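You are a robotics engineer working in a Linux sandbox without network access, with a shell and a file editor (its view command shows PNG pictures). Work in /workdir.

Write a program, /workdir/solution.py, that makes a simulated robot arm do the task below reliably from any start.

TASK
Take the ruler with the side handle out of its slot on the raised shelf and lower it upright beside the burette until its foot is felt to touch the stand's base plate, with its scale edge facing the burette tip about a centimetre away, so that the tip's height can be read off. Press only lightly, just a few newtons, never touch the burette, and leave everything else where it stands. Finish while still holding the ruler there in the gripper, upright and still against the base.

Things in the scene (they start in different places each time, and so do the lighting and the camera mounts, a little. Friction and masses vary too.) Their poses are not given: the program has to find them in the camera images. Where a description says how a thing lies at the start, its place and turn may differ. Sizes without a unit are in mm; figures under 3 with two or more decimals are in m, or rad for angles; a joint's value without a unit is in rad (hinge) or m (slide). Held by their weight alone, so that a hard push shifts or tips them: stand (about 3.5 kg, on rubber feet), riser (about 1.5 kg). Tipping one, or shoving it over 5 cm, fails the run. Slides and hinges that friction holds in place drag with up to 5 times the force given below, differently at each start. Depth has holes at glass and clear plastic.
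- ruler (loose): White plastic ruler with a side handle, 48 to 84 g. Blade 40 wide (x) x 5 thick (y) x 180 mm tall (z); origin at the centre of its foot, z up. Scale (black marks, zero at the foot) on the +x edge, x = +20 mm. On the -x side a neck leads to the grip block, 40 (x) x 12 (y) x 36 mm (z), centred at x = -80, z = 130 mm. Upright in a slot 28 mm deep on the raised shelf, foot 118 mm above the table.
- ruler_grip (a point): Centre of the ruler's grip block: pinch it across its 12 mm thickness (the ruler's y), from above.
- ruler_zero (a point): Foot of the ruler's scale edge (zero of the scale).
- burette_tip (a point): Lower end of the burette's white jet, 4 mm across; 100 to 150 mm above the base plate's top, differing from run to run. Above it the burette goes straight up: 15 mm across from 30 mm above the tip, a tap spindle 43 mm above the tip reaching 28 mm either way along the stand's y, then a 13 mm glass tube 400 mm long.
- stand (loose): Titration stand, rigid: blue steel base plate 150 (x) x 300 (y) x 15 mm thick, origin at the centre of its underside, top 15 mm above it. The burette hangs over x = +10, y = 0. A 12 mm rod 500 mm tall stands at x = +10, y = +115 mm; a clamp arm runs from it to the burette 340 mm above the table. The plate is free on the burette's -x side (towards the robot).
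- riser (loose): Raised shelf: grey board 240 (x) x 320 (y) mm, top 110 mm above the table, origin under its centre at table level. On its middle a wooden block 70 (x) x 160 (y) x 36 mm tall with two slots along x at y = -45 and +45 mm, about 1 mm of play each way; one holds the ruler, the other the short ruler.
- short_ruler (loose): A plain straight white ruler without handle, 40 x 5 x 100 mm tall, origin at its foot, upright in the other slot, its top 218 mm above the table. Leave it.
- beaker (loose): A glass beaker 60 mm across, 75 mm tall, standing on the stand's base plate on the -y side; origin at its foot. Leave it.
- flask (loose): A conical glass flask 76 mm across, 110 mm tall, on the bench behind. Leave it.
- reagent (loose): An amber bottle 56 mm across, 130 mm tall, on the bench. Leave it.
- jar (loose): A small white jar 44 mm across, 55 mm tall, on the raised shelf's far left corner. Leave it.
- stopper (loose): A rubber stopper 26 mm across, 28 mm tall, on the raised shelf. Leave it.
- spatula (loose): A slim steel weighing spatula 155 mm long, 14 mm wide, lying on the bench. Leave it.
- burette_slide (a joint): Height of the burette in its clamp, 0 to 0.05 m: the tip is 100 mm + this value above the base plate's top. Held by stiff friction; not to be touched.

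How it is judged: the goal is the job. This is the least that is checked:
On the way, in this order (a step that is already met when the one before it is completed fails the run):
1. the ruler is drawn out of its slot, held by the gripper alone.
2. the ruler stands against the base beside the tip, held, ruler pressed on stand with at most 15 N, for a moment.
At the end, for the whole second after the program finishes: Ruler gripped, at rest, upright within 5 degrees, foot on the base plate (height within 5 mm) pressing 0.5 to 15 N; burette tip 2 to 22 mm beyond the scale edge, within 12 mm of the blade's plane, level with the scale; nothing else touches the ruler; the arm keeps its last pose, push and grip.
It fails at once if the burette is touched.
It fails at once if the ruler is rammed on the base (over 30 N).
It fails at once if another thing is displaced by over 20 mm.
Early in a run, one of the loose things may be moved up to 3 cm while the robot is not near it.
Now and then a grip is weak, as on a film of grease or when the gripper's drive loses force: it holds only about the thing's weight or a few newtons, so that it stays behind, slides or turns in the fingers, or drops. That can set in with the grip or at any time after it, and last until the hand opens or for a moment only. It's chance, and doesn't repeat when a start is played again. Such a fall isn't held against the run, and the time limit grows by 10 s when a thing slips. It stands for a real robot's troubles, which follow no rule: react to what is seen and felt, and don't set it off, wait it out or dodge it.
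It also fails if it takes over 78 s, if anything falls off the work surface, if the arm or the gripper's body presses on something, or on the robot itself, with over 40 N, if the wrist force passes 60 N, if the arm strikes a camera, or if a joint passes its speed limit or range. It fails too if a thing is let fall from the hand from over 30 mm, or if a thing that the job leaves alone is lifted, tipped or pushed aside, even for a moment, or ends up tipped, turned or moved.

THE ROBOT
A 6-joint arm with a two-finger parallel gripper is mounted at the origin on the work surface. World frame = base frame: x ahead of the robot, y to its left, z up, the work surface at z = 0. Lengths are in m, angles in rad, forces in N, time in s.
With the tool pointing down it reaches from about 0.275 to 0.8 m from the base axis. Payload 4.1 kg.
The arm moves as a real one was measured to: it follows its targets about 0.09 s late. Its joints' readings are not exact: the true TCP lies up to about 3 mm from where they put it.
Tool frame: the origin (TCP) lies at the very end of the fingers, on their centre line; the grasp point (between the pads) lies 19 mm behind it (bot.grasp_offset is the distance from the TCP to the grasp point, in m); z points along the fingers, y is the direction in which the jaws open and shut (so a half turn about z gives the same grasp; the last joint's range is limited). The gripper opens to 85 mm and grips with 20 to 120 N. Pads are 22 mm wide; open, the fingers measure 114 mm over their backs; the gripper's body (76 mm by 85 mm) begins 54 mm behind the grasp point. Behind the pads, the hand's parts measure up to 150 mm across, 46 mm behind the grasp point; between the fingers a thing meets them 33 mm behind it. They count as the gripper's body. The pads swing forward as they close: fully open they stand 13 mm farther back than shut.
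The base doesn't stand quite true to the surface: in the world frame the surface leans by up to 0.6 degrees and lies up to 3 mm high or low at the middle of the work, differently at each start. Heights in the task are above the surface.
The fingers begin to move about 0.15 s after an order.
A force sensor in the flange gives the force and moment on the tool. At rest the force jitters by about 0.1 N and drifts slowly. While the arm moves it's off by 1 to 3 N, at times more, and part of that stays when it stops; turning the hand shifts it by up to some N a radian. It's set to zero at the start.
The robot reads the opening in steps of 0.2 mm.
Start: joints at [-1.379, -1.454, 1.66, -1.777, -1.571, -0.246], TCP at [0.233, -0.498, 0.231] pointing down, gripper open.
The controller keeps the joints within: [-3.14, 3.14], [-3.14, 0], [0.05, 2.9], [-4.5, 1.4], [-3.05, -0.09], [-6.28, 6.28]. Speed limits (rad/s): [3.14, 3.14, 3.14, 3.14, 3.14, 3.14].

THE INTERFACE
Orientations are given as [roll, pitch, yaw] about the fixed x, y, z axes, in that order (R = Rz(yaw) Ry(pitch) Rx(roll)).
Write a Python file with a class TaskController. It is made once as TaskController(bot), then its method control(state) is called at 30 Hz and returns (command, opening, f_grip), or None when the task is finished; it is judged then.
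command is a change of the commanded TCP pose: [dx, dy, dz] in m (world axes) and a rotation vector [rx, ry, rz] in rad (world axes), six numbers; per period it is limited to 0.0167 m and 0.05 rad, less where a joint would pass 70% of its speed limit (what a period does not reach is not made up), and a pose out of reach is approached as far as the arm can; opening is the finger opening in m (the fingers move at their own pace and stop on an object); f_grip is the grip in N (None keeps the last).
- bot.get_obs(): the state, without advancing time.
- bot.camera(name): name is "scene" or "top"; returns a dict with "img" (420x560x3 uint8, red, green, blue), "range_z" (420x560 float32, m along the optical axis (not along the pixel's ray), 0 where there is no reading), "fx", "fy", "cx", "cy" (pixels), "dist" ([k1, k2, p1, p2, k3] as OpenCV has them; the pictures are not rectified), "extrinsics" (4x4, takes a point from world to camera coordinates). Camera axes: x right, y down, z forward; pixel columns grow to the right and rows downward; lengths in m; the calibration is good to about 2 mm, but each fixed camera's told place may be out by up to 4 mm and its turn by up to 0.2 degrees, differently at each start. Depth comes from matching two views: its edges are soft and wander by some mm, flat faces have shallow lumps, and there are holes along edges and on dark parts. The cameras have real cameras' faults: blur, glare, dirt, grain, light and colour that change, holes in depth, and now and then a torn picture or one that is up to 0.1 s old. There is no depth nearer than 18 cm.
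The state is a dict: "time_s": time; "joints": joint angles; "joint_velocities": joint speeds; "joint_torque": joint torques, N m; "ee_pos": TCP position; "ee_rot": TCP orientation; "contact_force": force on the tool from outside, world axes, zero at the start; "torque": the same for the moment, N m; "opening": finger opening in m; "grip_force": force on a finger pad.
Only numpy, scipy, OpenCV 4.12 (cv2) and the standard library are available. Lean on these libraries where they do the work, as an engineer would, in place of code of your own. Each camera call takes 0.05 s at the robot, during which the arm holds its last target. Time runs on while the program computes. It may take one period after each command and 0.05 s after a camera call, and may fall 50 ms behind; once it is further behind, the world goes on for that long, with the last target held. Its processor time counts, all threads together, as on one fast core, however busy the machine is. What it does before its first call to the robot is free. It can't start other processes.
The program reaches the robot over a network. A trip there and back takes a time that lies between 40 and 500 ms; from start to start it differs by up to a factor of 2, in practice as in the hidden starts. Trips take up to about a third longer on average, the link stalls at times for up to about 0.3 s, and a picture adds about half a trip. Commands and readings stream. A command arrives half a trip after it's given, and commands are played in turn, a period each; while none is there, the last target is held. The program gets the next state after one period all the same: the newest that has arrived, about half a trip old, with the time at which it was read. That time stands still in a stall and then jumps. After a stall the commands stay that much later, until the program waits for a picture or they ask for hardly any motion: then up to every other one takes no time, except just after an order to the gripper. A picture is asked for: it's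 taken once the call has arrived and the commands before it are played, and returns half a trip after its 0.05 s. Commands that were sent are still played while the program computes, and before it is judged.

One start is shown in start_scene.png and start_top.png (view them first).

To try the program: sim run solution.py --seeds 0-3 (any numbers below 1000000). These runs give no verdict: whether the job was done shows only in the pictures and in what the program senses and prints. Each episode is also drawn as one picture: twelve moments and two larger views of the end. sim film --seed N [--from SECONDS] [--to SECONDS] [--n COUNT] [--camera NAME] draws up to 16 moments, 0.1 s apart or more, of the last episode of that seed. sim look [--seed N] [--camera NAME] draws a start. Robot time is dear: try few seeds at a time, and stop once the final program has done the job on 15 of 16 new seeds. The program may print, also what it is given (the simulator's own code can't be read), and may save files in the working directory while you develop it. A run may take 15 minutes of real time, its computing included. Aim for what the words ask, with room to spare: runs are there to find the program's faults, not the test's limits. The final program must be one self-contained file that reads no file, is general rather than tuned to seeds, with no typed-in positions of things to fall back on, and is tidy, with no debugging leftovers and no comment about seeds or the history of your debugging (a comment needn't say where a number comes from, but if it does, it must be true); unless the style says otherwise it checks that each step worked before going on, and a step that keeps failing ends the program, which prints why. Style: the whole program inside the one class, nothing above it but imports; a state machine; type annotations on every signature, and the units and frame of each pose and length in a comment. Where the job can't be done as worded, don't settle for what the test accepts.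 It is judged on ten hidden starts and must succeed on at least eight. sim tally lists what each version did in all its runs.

View /workdir/start_scene.png

View /workdir/start_top.png

```bash
cd /workdir; ls -la; sim --help; sim run --help; sim look --help; sim film --help; nproc; python3 -c "import matplotlib; print(matplotlib.__version__)"; python3 --version
```

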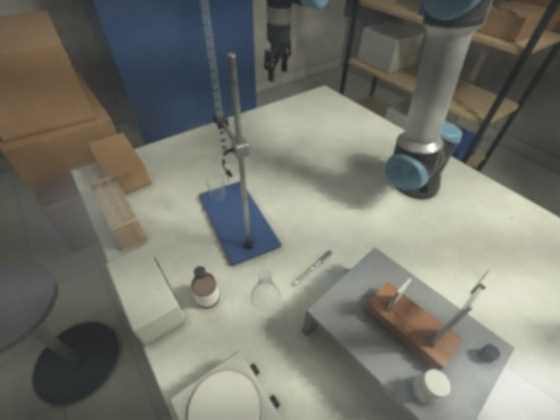

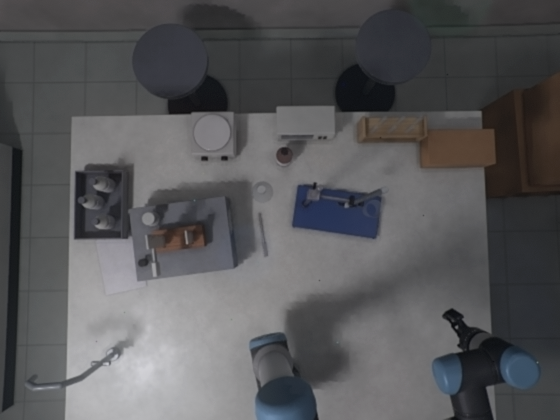

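```text
total 508
drwxr-xr-x  3 agent agent   4096 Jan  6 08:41 .
drwxr-xr-x 23 root  root    4096 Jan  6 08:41 ..
drwxr-xr-x  2 agent agent   4096 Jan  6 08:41 pics
-rw-r--r--  1 agent agent 271169 Jan  1  1970 start_scene.png
-rw-r--r--  1 agent agent 229912 Jan  1  1970 start_top.png
usage: sim [-h] {run,look,film,tally} ...

positional arguments:
  {run,look,film,tally}

options:
  -h, --help            show this help message and exit
usage: sim run [-h] [--seeds SEEDS] [--film] program

positional arguments:
  program

options:
  -h, --help     show this help message and exit
  --seeds SEEDS
  --film
usage: sim look [-h] [--seed SEED] [--camera CAMERA]

options:
  -h, --help       show this help message and exit
  --seed SEED
  --camera CAMERA
usage: sim film [-h] [--seed SEED] [--from START] [--to STOP] [--n N]
                [--camera CAMERA]

options:
  -h, --help       show this help message and exit
  --seed SEED
  --from START
  --to STOP
  --n N
  --camera CAMERA
4
Python 3.13.15
Traceback (most recent call last):
  File "<string>", line 1, in <module>
    import matplotlib; print(matplotlib.__version__)
    ^^^^^^^^^^^^^^^^^
ModuleNotFoundError: No module named 'matplotlib'
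```

```bash
cd /workdir; mkdir -p d; cat > cap.py <<'E'
import numpy as np, pickle, time, os
class TaskController:
    def __init__(s, bot):
        s.bot=bot; s.n=0
    def control(s, st):
        D={'st':st,'scene':[],'top':[],'t':[]}
        for i in range(4):
            for c in ('scene','top'):
                D[c].append(s.bot.camera(c)); D['t'].append(s.bot.get_obs()['time_s'])
        print(st, D['t'], s.bot.grasp_offset, [a for a in dir(s.bot) if a[0]!='_'])
        pickle.dump(D,open('/workdir/d/cap_%d.pkl'%(time.time()*1000),'wb'))
        return None
E
sim run cap.py --seeds 0-5; ls -la d pics
```

```text
seed 0: ran (3.59 s)
  peaks (forces smoothed over 0.04 s; joint_speed as a share of its limit): {'wrist_N': 0.02, 'joint_speed': 0.0}
  printed:
    {'time_s': 0.0, 'joints': array([-1.379112, -1.4535  ,  1.660008, -1.777296, -1.5708  , -0.24612 ]), 'joint_velocities': array([ 1.16683266e-04, -2.51065111e-04, -6.80912894e-04, -8.15428433e-04,
           -7.10379417e-04, -5.87421681e-05]), 'joint_torque': array([-8.97729168e-02, -2.76981325e+01, -2.27028231e+01, -2.54553687e+00,
           -6.44455931e-03,  8.73833588e-03]), 'ee_pos': array([ 0.23316527, -0.4981076 ,  0.23130186]), 'ee_rot': array([ 3.14159112e+00,  8.97081708e-06, -1.13299200e+00]), 'contact_force': array([0., 0., 0.]), 'torque': array([-8.26500659e-05, -1.16291283e-03,  7.03458066e-04]), 'grip_force': 0.0, 'opening': 0.08547} [0.2083, 0.5083, 0.775, 1.0833, 1.3333, 1.625, 1.9083, 2.2083] 0.0187 ['IKError', 'camera', 'get_obs', 'grasp_offset']
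seed 1: ran (3.65 s)
  peaks (forces smoothed over 0.04 s; joint_speed as a share of its limit): {'wrist_N': 0.02, 'joint_speed': 0.0}
  printed:
    {'time_s': 0.0, 'joints': array([-1.3791  , -1.4535  ,  1.659996, -1.777308, -1.5708  , -0.246096]), 'joint_velocities': array([-0.0005259 ,  0.0002524 , -0.00141721, -0.00011865,  0.00099128,
            0.00076975]), 'joint_torque': array([ 2.41929666e-01, -2.79010242e+01, -2.26654268e+01, -2.53500434e+00,
            3.22917735e-02,  2.01978831e-02]), 'ee_pos': array([ 0.23317268, -0.49811219,  0.23130886]), 'ee_rot': array([ 3.14158527e+00, -1.43061213e-05, -1.13300400e+00]), 'contact_force': array([0., 0., 0.]), 'torque': array([0.01347882, 0.00898536, 0.00507897]), 'grip_force': 0.0, 'opening': 0.08547} [0.2083, 0.45, 0.7083, 1.0667, 1.3583, 1.6667, 1.9417, 2.275] 0.0187 ['IKError', 'camera', 'get_obs', 'grasp_offset']
seed 2: ran (3.04 s)
  peaks (forces smoothed over 0.04 s; joint_speed as a share of its limit): {'wrist_N': 0.03, 'joint_speed': 0.0}
  printed:
    {'time_s': 0.0, 'joints': array([-1.379088, -1.4535  ,  1.660008, -1.777296, -1.570812, -0.246084]), 'joint_velocities': array([-3.09164498e-04, -5.03669978e-04,  7.67211682e-05,  1.21791733e-03,
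            2.66559847e-04, -5.96541409e-04]), 'joint_torque': array([-1.66994593e-01, -2.77075200e+01, -2.27091935e+01, -2.54751915e+00,
           -8.11515167e-03, -1.56506309e-02]), 'ee_pos': array([ 0.23317401, -0.49810263,  0.23130186]), 'ee_rot': array([ 3.14157948e+00,  1.18940556e-05, -1.13300400e+00]), 'contact_force': array([0., 0., 0.]), 'torque': array([-0.00020692,  0.00195818,  0.00147665]), 'grip_force': 0.0, 'opening': 0.08547} [0.2333, 0.4417, 0.65, 0.85, 1.0667, 1.275, 1.4667, 1.6917] 0.0187 ['IKError', 'camera', 'get_obs', 'grasp_offset']
seed 3: ran (2.96 s)
  peaks (forces smoothed over 0.04 s; joint_speed as a share of its limit): {'wrist_N': 0.02, 'joint_speed': 0.0}
  printed:
    {'time_s': 0.0, 'joints': array([-1.3791  , -1.4535  ,  1.659996, -1.777296, -1.570788, -0.246096]), 'joint_velocities': array([-3.80194955e-04,  6.15649688e-04,  6.75027946e-05,  2.70050924e-04,
            4.89485114e-04, -6.68591298e-04]), 'joint_torque': array([-2.98357974e-01, -2.79539312e+01, -2.26812037e+01, -2.51417346e+00,
           -9.67020398e-03, -3.08832849e-03]), 'ee_pos': array([ 0.23317528, -0.49810834,  0.23130766]), 'ee_rot': array([-3.14158547e+00, -5.59110393e-06, -1.13300400e+00]), 'contact_force': array([0., 0., 0.]), 'torque': array([-0.01061113,  0.00166199,  0.00808913]), 'grip_force': 0.0, 'opening': 0.08547} [0.15, 0.3583, 0.575, 0.7667, 0.9583, 1.1667, 1.3667, 1.6] 0.0187 ['IKError', 'camera', 'get_obs', 'grasp_offset']
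seed 4: ran (3.68 s)
  peaks (forces smoothed over 0.04 s; joint_speed as a share of its limit): {'wrist_N': 0.03, 'joint_speed': 0.0}
  printed:
    {'time_s': 0.0, 'joints': array([-1.3791  , -1.4535  ,  1.660008, -1.777296, -1.5708  , -0.246096]), 'joint_velocities': array([ 4.84719554e-05,  3.77915242e-04, -4.24703417e-04, -5.17353816e-04,
           -4.15954338e-04,  2.19582505e-04]), 'joint_torque': array([ 2.00343388e-01, -2.80019159e+01, -2.26727159e+01, -2.52753227e+00,
           -1.26308471e-02, -1.18519585e-02]), 'ee_pos': array([ 0.23317125, -0.4981048 ,  0.23130186]), 'ee_rot': array([ 3.14159112e+00,  8.97078027e-06, -1.13300400e+00]), 'contact_force': array([0., 0., 0.]), 'torque': array([ 0.00188233, -0.00352059,  0.01647462]), 'grip_force': 0.0, 'opening': 0.08547} [0.2333, 0.5667, 0.8417, 1.15, 1.4333, 1.725, 2.0, 2.3083] 0.0187 ['IKError', 'camera', 'get_obs', 'grasp_offset']
seed 5: ran (3.82 s)
  peaks (forces smoothed over 0.04 s; joint_speed as a share of its limit): {'wrist_N': 0.02, 'joint_speed': 0.0}
  printed:
    {'time_s': 0.0, 'joints': array([-1.3791  , -1.4535  ,  1.660008, -1.777308, -1.5708  , -0.246108]), 'joint_velocities': array([ 1.61266153e-04,  1.14643405e-03, -5.58574594e-04, -1.45987125e-04,
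            4.76342231e-04, -5.71180768e-06]), 'joint_torque': array([-1.56029131e-01, -2.76862582e+01, -2.27476987e+01, -2.53219424e+00,
           -3.06863487e-02,  1.01039127e-02]), 'ee_pos': array([ 0.23317188, -0.49810802,  0.23130306]), 'ee_rot': array([ 3.14158820e+00, -2.66761705e-06, -1.13299200e+00]), 'contact_force': array([0., 0., 0.]), 'torque': array([-0.01585502, -0.00557638, -0.00135265]), 'grip_force': 0.0, 'opening': 0.08547} [0.4167, 0.6833, 0.95, 1.2333, 1.475, 1.7833, 2.1167, 2.45] 0.0187 ['IKError', 'camera', 'get_obs', 'grasp_offset']
6 run
d:
total 77216
drwxr-xr-x 2 agent agent     4096 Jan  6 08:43 .
drwxr-xr-x 4 agent agent     4096 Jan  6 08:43 ..
-rw-r--r-- 1 agent agent 13175178 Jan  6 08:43 cap_1799225000217.pkl
-rw-r--r-- 1 agent agent 13175178 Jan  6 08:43 cap_1799225000276.pkl
-rw-r--r-- 1 agent agent 13175178 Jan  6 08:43 cap_1799225000300.pkl
-rw-r--r-- 1 agent agent 13175178 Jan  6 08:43 cap_1799225001477.pkl
-rw-r--r-- 1 agent agent 13175178 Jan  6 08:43 cap_1799225006946.pkl
-rw-r--r-- 1 agent agent 13175178 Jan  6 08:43 cap_1799225007453.pkl

pics:
total 8
drwxr-xr-x 2 agent agent 4096 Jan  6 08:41 .
drwxr-xr-x 4 agent agent 4096 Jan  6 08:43 ..
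```

```bash
cd /workdir; cat > v.py <<'E'
import pickle,glob,numpy as np,cv2
np.set_printoptions(precision=4,suppress=True,linewidth=150)
Ds=[pickle.load(open(f,'rb')) for f in sorted(glob.glob('d/cap*'))]
Ds.sort(key=lambda D:[2.2083,2.275,1.6917,1.6,2.3083,2.45].index(D['t'][-1]))
for i,D in enumerate(Ds):
    pickle.dump(D,open(f'd/s{i}.pkl','wb'))
    for c in('scene','top'):
        k=D[c][0]; E=np.array(k['extrinsics'])
        print(i,c,k['fx'],k['fy'],k['cx'],k['cy'],k['dist'],-E[:3,:3].T@E[:3,3],E[2,:3])
for c in('scene','top'):
    ims=[D[c][0]['img'][...,::-1] for D in Ds]
    cv2.imwrite(f'pics/{c}.png',np.vstack([np.hstack(ims[:3]),np.hstack(ims[3:])]))
E
python3 v.py; rm d/cap*
```

View /workdir/pics/scene.png

View /workdir/pics/top.png

```text
0 scene 305.5733333333334 305.5733333333334 277.6333333333333 214.47 [0. 0. 0. 0. 0.] [0.8489 0.3535 0.7362] [-0.3815 -0.4981 -0.7787]
0 top 372.64500000000004 372.64500000000004 279.5 209.5 [-0.05  0.06  0.    0.    0.  ] [ 0.495  -0.0377  1.2994] [ 0.0707  0.0028 -0.9975]
1 scene 305.5733333333334 305.5733333333334 277.6333333333333 214.47 [0. 0. 0. 0. 0.] [0.8569 0.3337 0.6939] [-0.4134 -0.4879 -0.7688]
1 top 372.64500000000004 372.64500000000004 279.5 209.5 [-0.05  0.06  0.    0.    0.  ] [ 0.4898 -0.0202  1.3206] [ 0.0713 -0.0023 -0.9975]
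2 scene 305.5733333333334 305.5733333333334 277.6333333333333 214.47 [0. 0. 0. 0. 0.] [0.8669 0.3585 0.7209] [-0.3851 -0.5209 -0.7618]
2 top 372.64500000000004 372.64500000000004 279.5 209.5 [-0.05  0.06  0.    0.    0.  ] [ 0.4861 -0.0127  1.324 ] [ 0.0762 -0.0184 -0.9969]
3 scene 305.5733333333334 305.5733333333334 277.6333333333333 214.47 [0. 0. 0. 0. 0.] [0.8602 0.3441 0.722 ] [-0.3827 -0.5033 -0.7747]
3 top 372.64500000000004 372.64500000000004 279.5 209.5 [-0.05  0.06  0.    0.    0.  ] [ 0.4896 -0.0235  1.3207] [ 0.0558  0.0141 -0.9983]
4 scene 305.5733333333334 305.5733333333334 277.6333333333333 214.47 [0. 0. 0. 0. 0.] [0.8684 0.3731 0.7193] [-0.4254 -0.5071 -0.7496]
4 top 372.64500000000004 372.64500000000004 279.5 209.5 [-0.05  0.06  0.    0.    0.  ] [ 0.4888 -0.0307  1.3255] [ 0.0796  0.0163 -0.9967]
5 scene 305.5733333333334 305.5733333333334 277.6333333333333 214.47 [0. 0. 0. 0. 0.] [0.8544 0.3372 0.7219] [-0.3747 -0.5096 -0.7745]
5 top 372.64500000000004 372.64500000000004 279.5 209.5 [-0.05  0.06  0.    0.    0.  ] [ 0.4899 -0.0203  1.3093] [ 0.0644 -0.0097 -0.9979]
```

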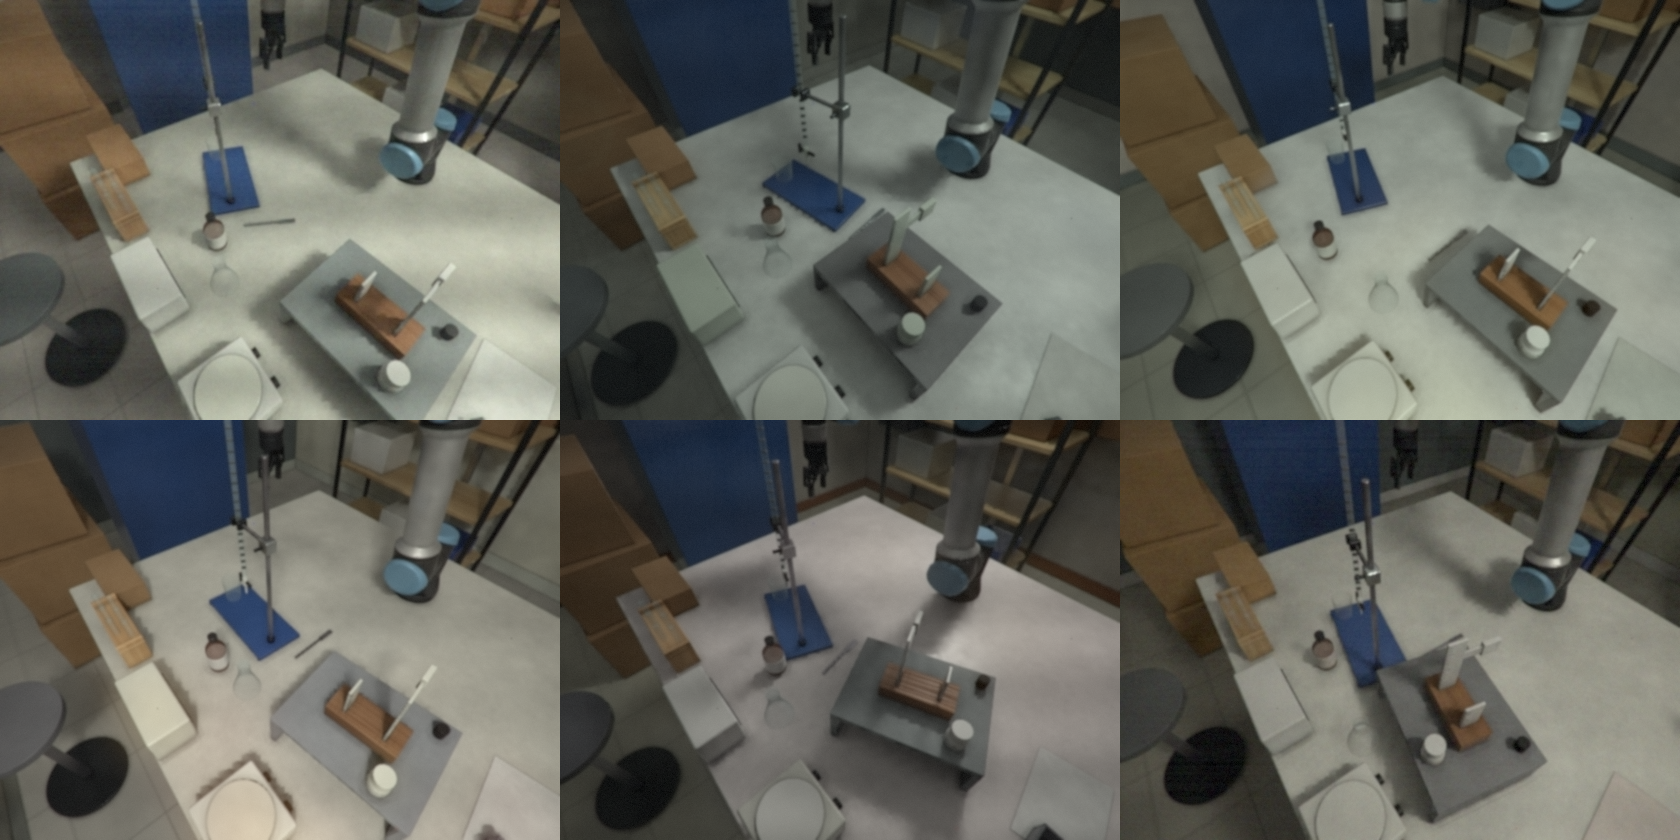

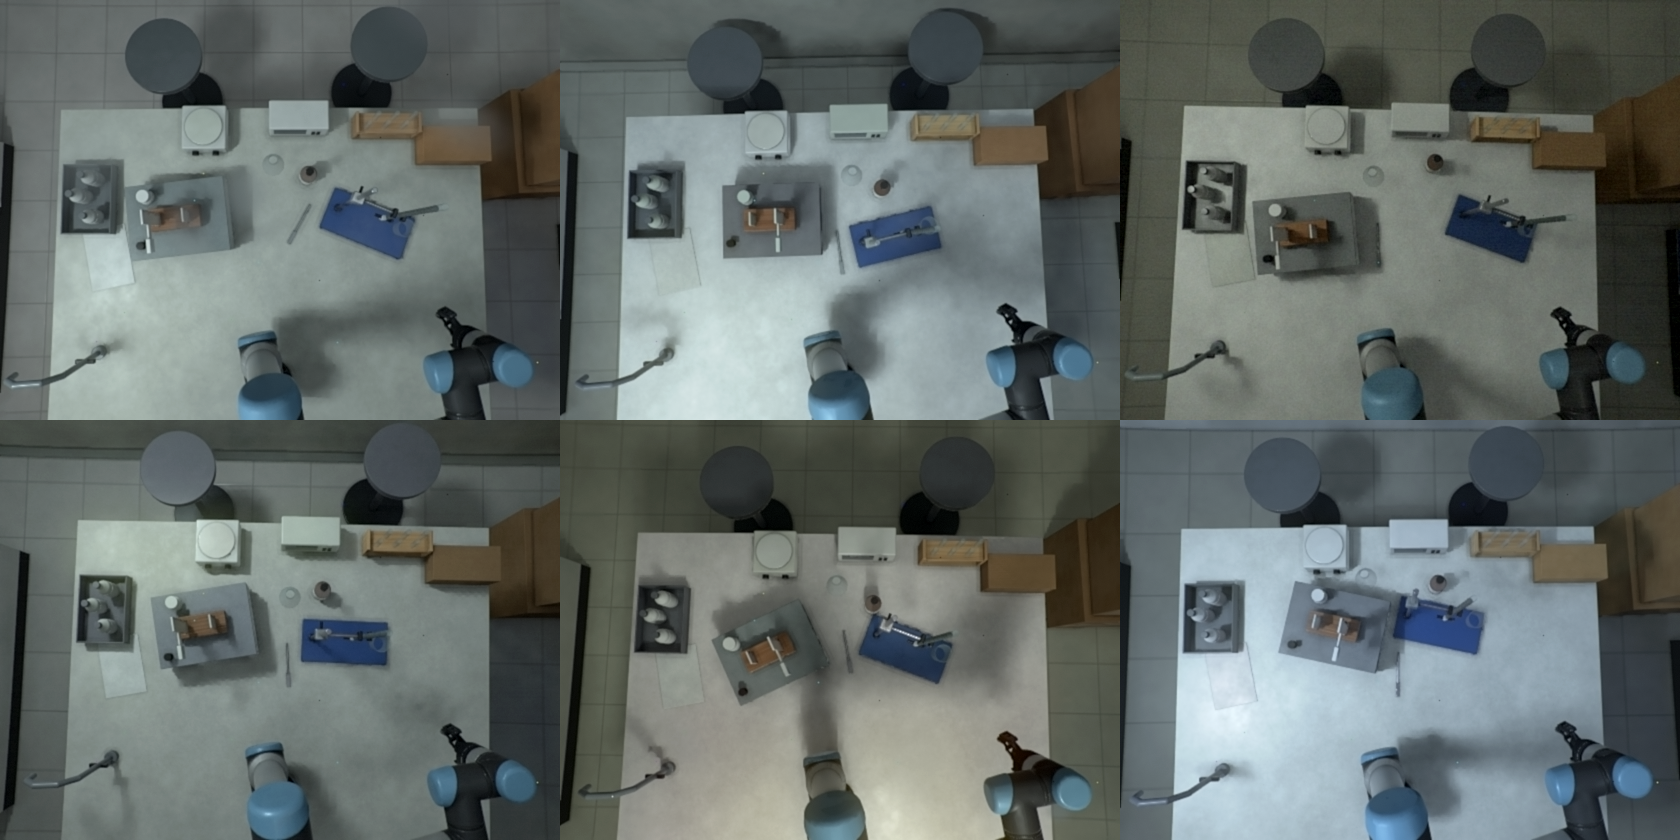

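```bash
cd /workdir; cat > u.py <<'E'
import pickle,glob,numpy as np,cv2
np.set_printoptions(precision=4,suppress=True,linewidth=150)
def load(i): return pickle.load(open(f'd/s{i}.pkl','rb'))
def K(k): return np.array([[k['fx'],0,k['cx']],[0,k['fy'],k['cy']],[0,0,1]])
def cloud(k,z=None):
    z=k['range_z'] if z is None else z
    v,u=np.mgrid[:420,:560]
    n=cv2.undistortPoints(np.stack([u,v],-1).reshape(-1,1,2).astype(float),K(k),np.array(k['dist'],float)).reshape(420,560,2)
    P=np.dstack([n,np.ones((420,560))])*z[...,None]
    E=np.array(k['extrinsics']); return (P-E[:3,3])@E[:3,:3]
def proj(k,P):
    E=np.array(k['extrinsics'],float)
    return cv2.projectPoints(np.array(P,float).reshape(-1,3),cv2.Rodrigues(E[:3,:3])[0],E[:3,3],K(k),np.array(k['dist'],float))[0][:,0]
E
cat > v2.py <<'E'
from u import *
for c,(x0,x1,y0,y1),s in(('top',(110,440,150,300),3),('scene',(180,520,60,400),2)):
  rows=[]
  for i in (0,1,5):
    k=load(i)[c][0]; P=cloud(k)
    h=cv2.applyColorMap(np.clip(P[...,2]/0.35*255,0,255).astype(np.uint8),cv2.COLORMAP_TURBO); h[k['range_z']==0]=0
    rows.append(np.hstack([cv2.resize(a[y0:y1,x0:x1],None,fx=s,fy=s,interpolation=cv2.INTER_NEAREST) for a in (k['img'][...,::-1],h)]))
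  cv2.imwrite(f'pics/{c}.png',np.vstack(rows))
E
python3 v2.py
```

View /workdir/pics/scene.png

View /workdir/pics/top.png

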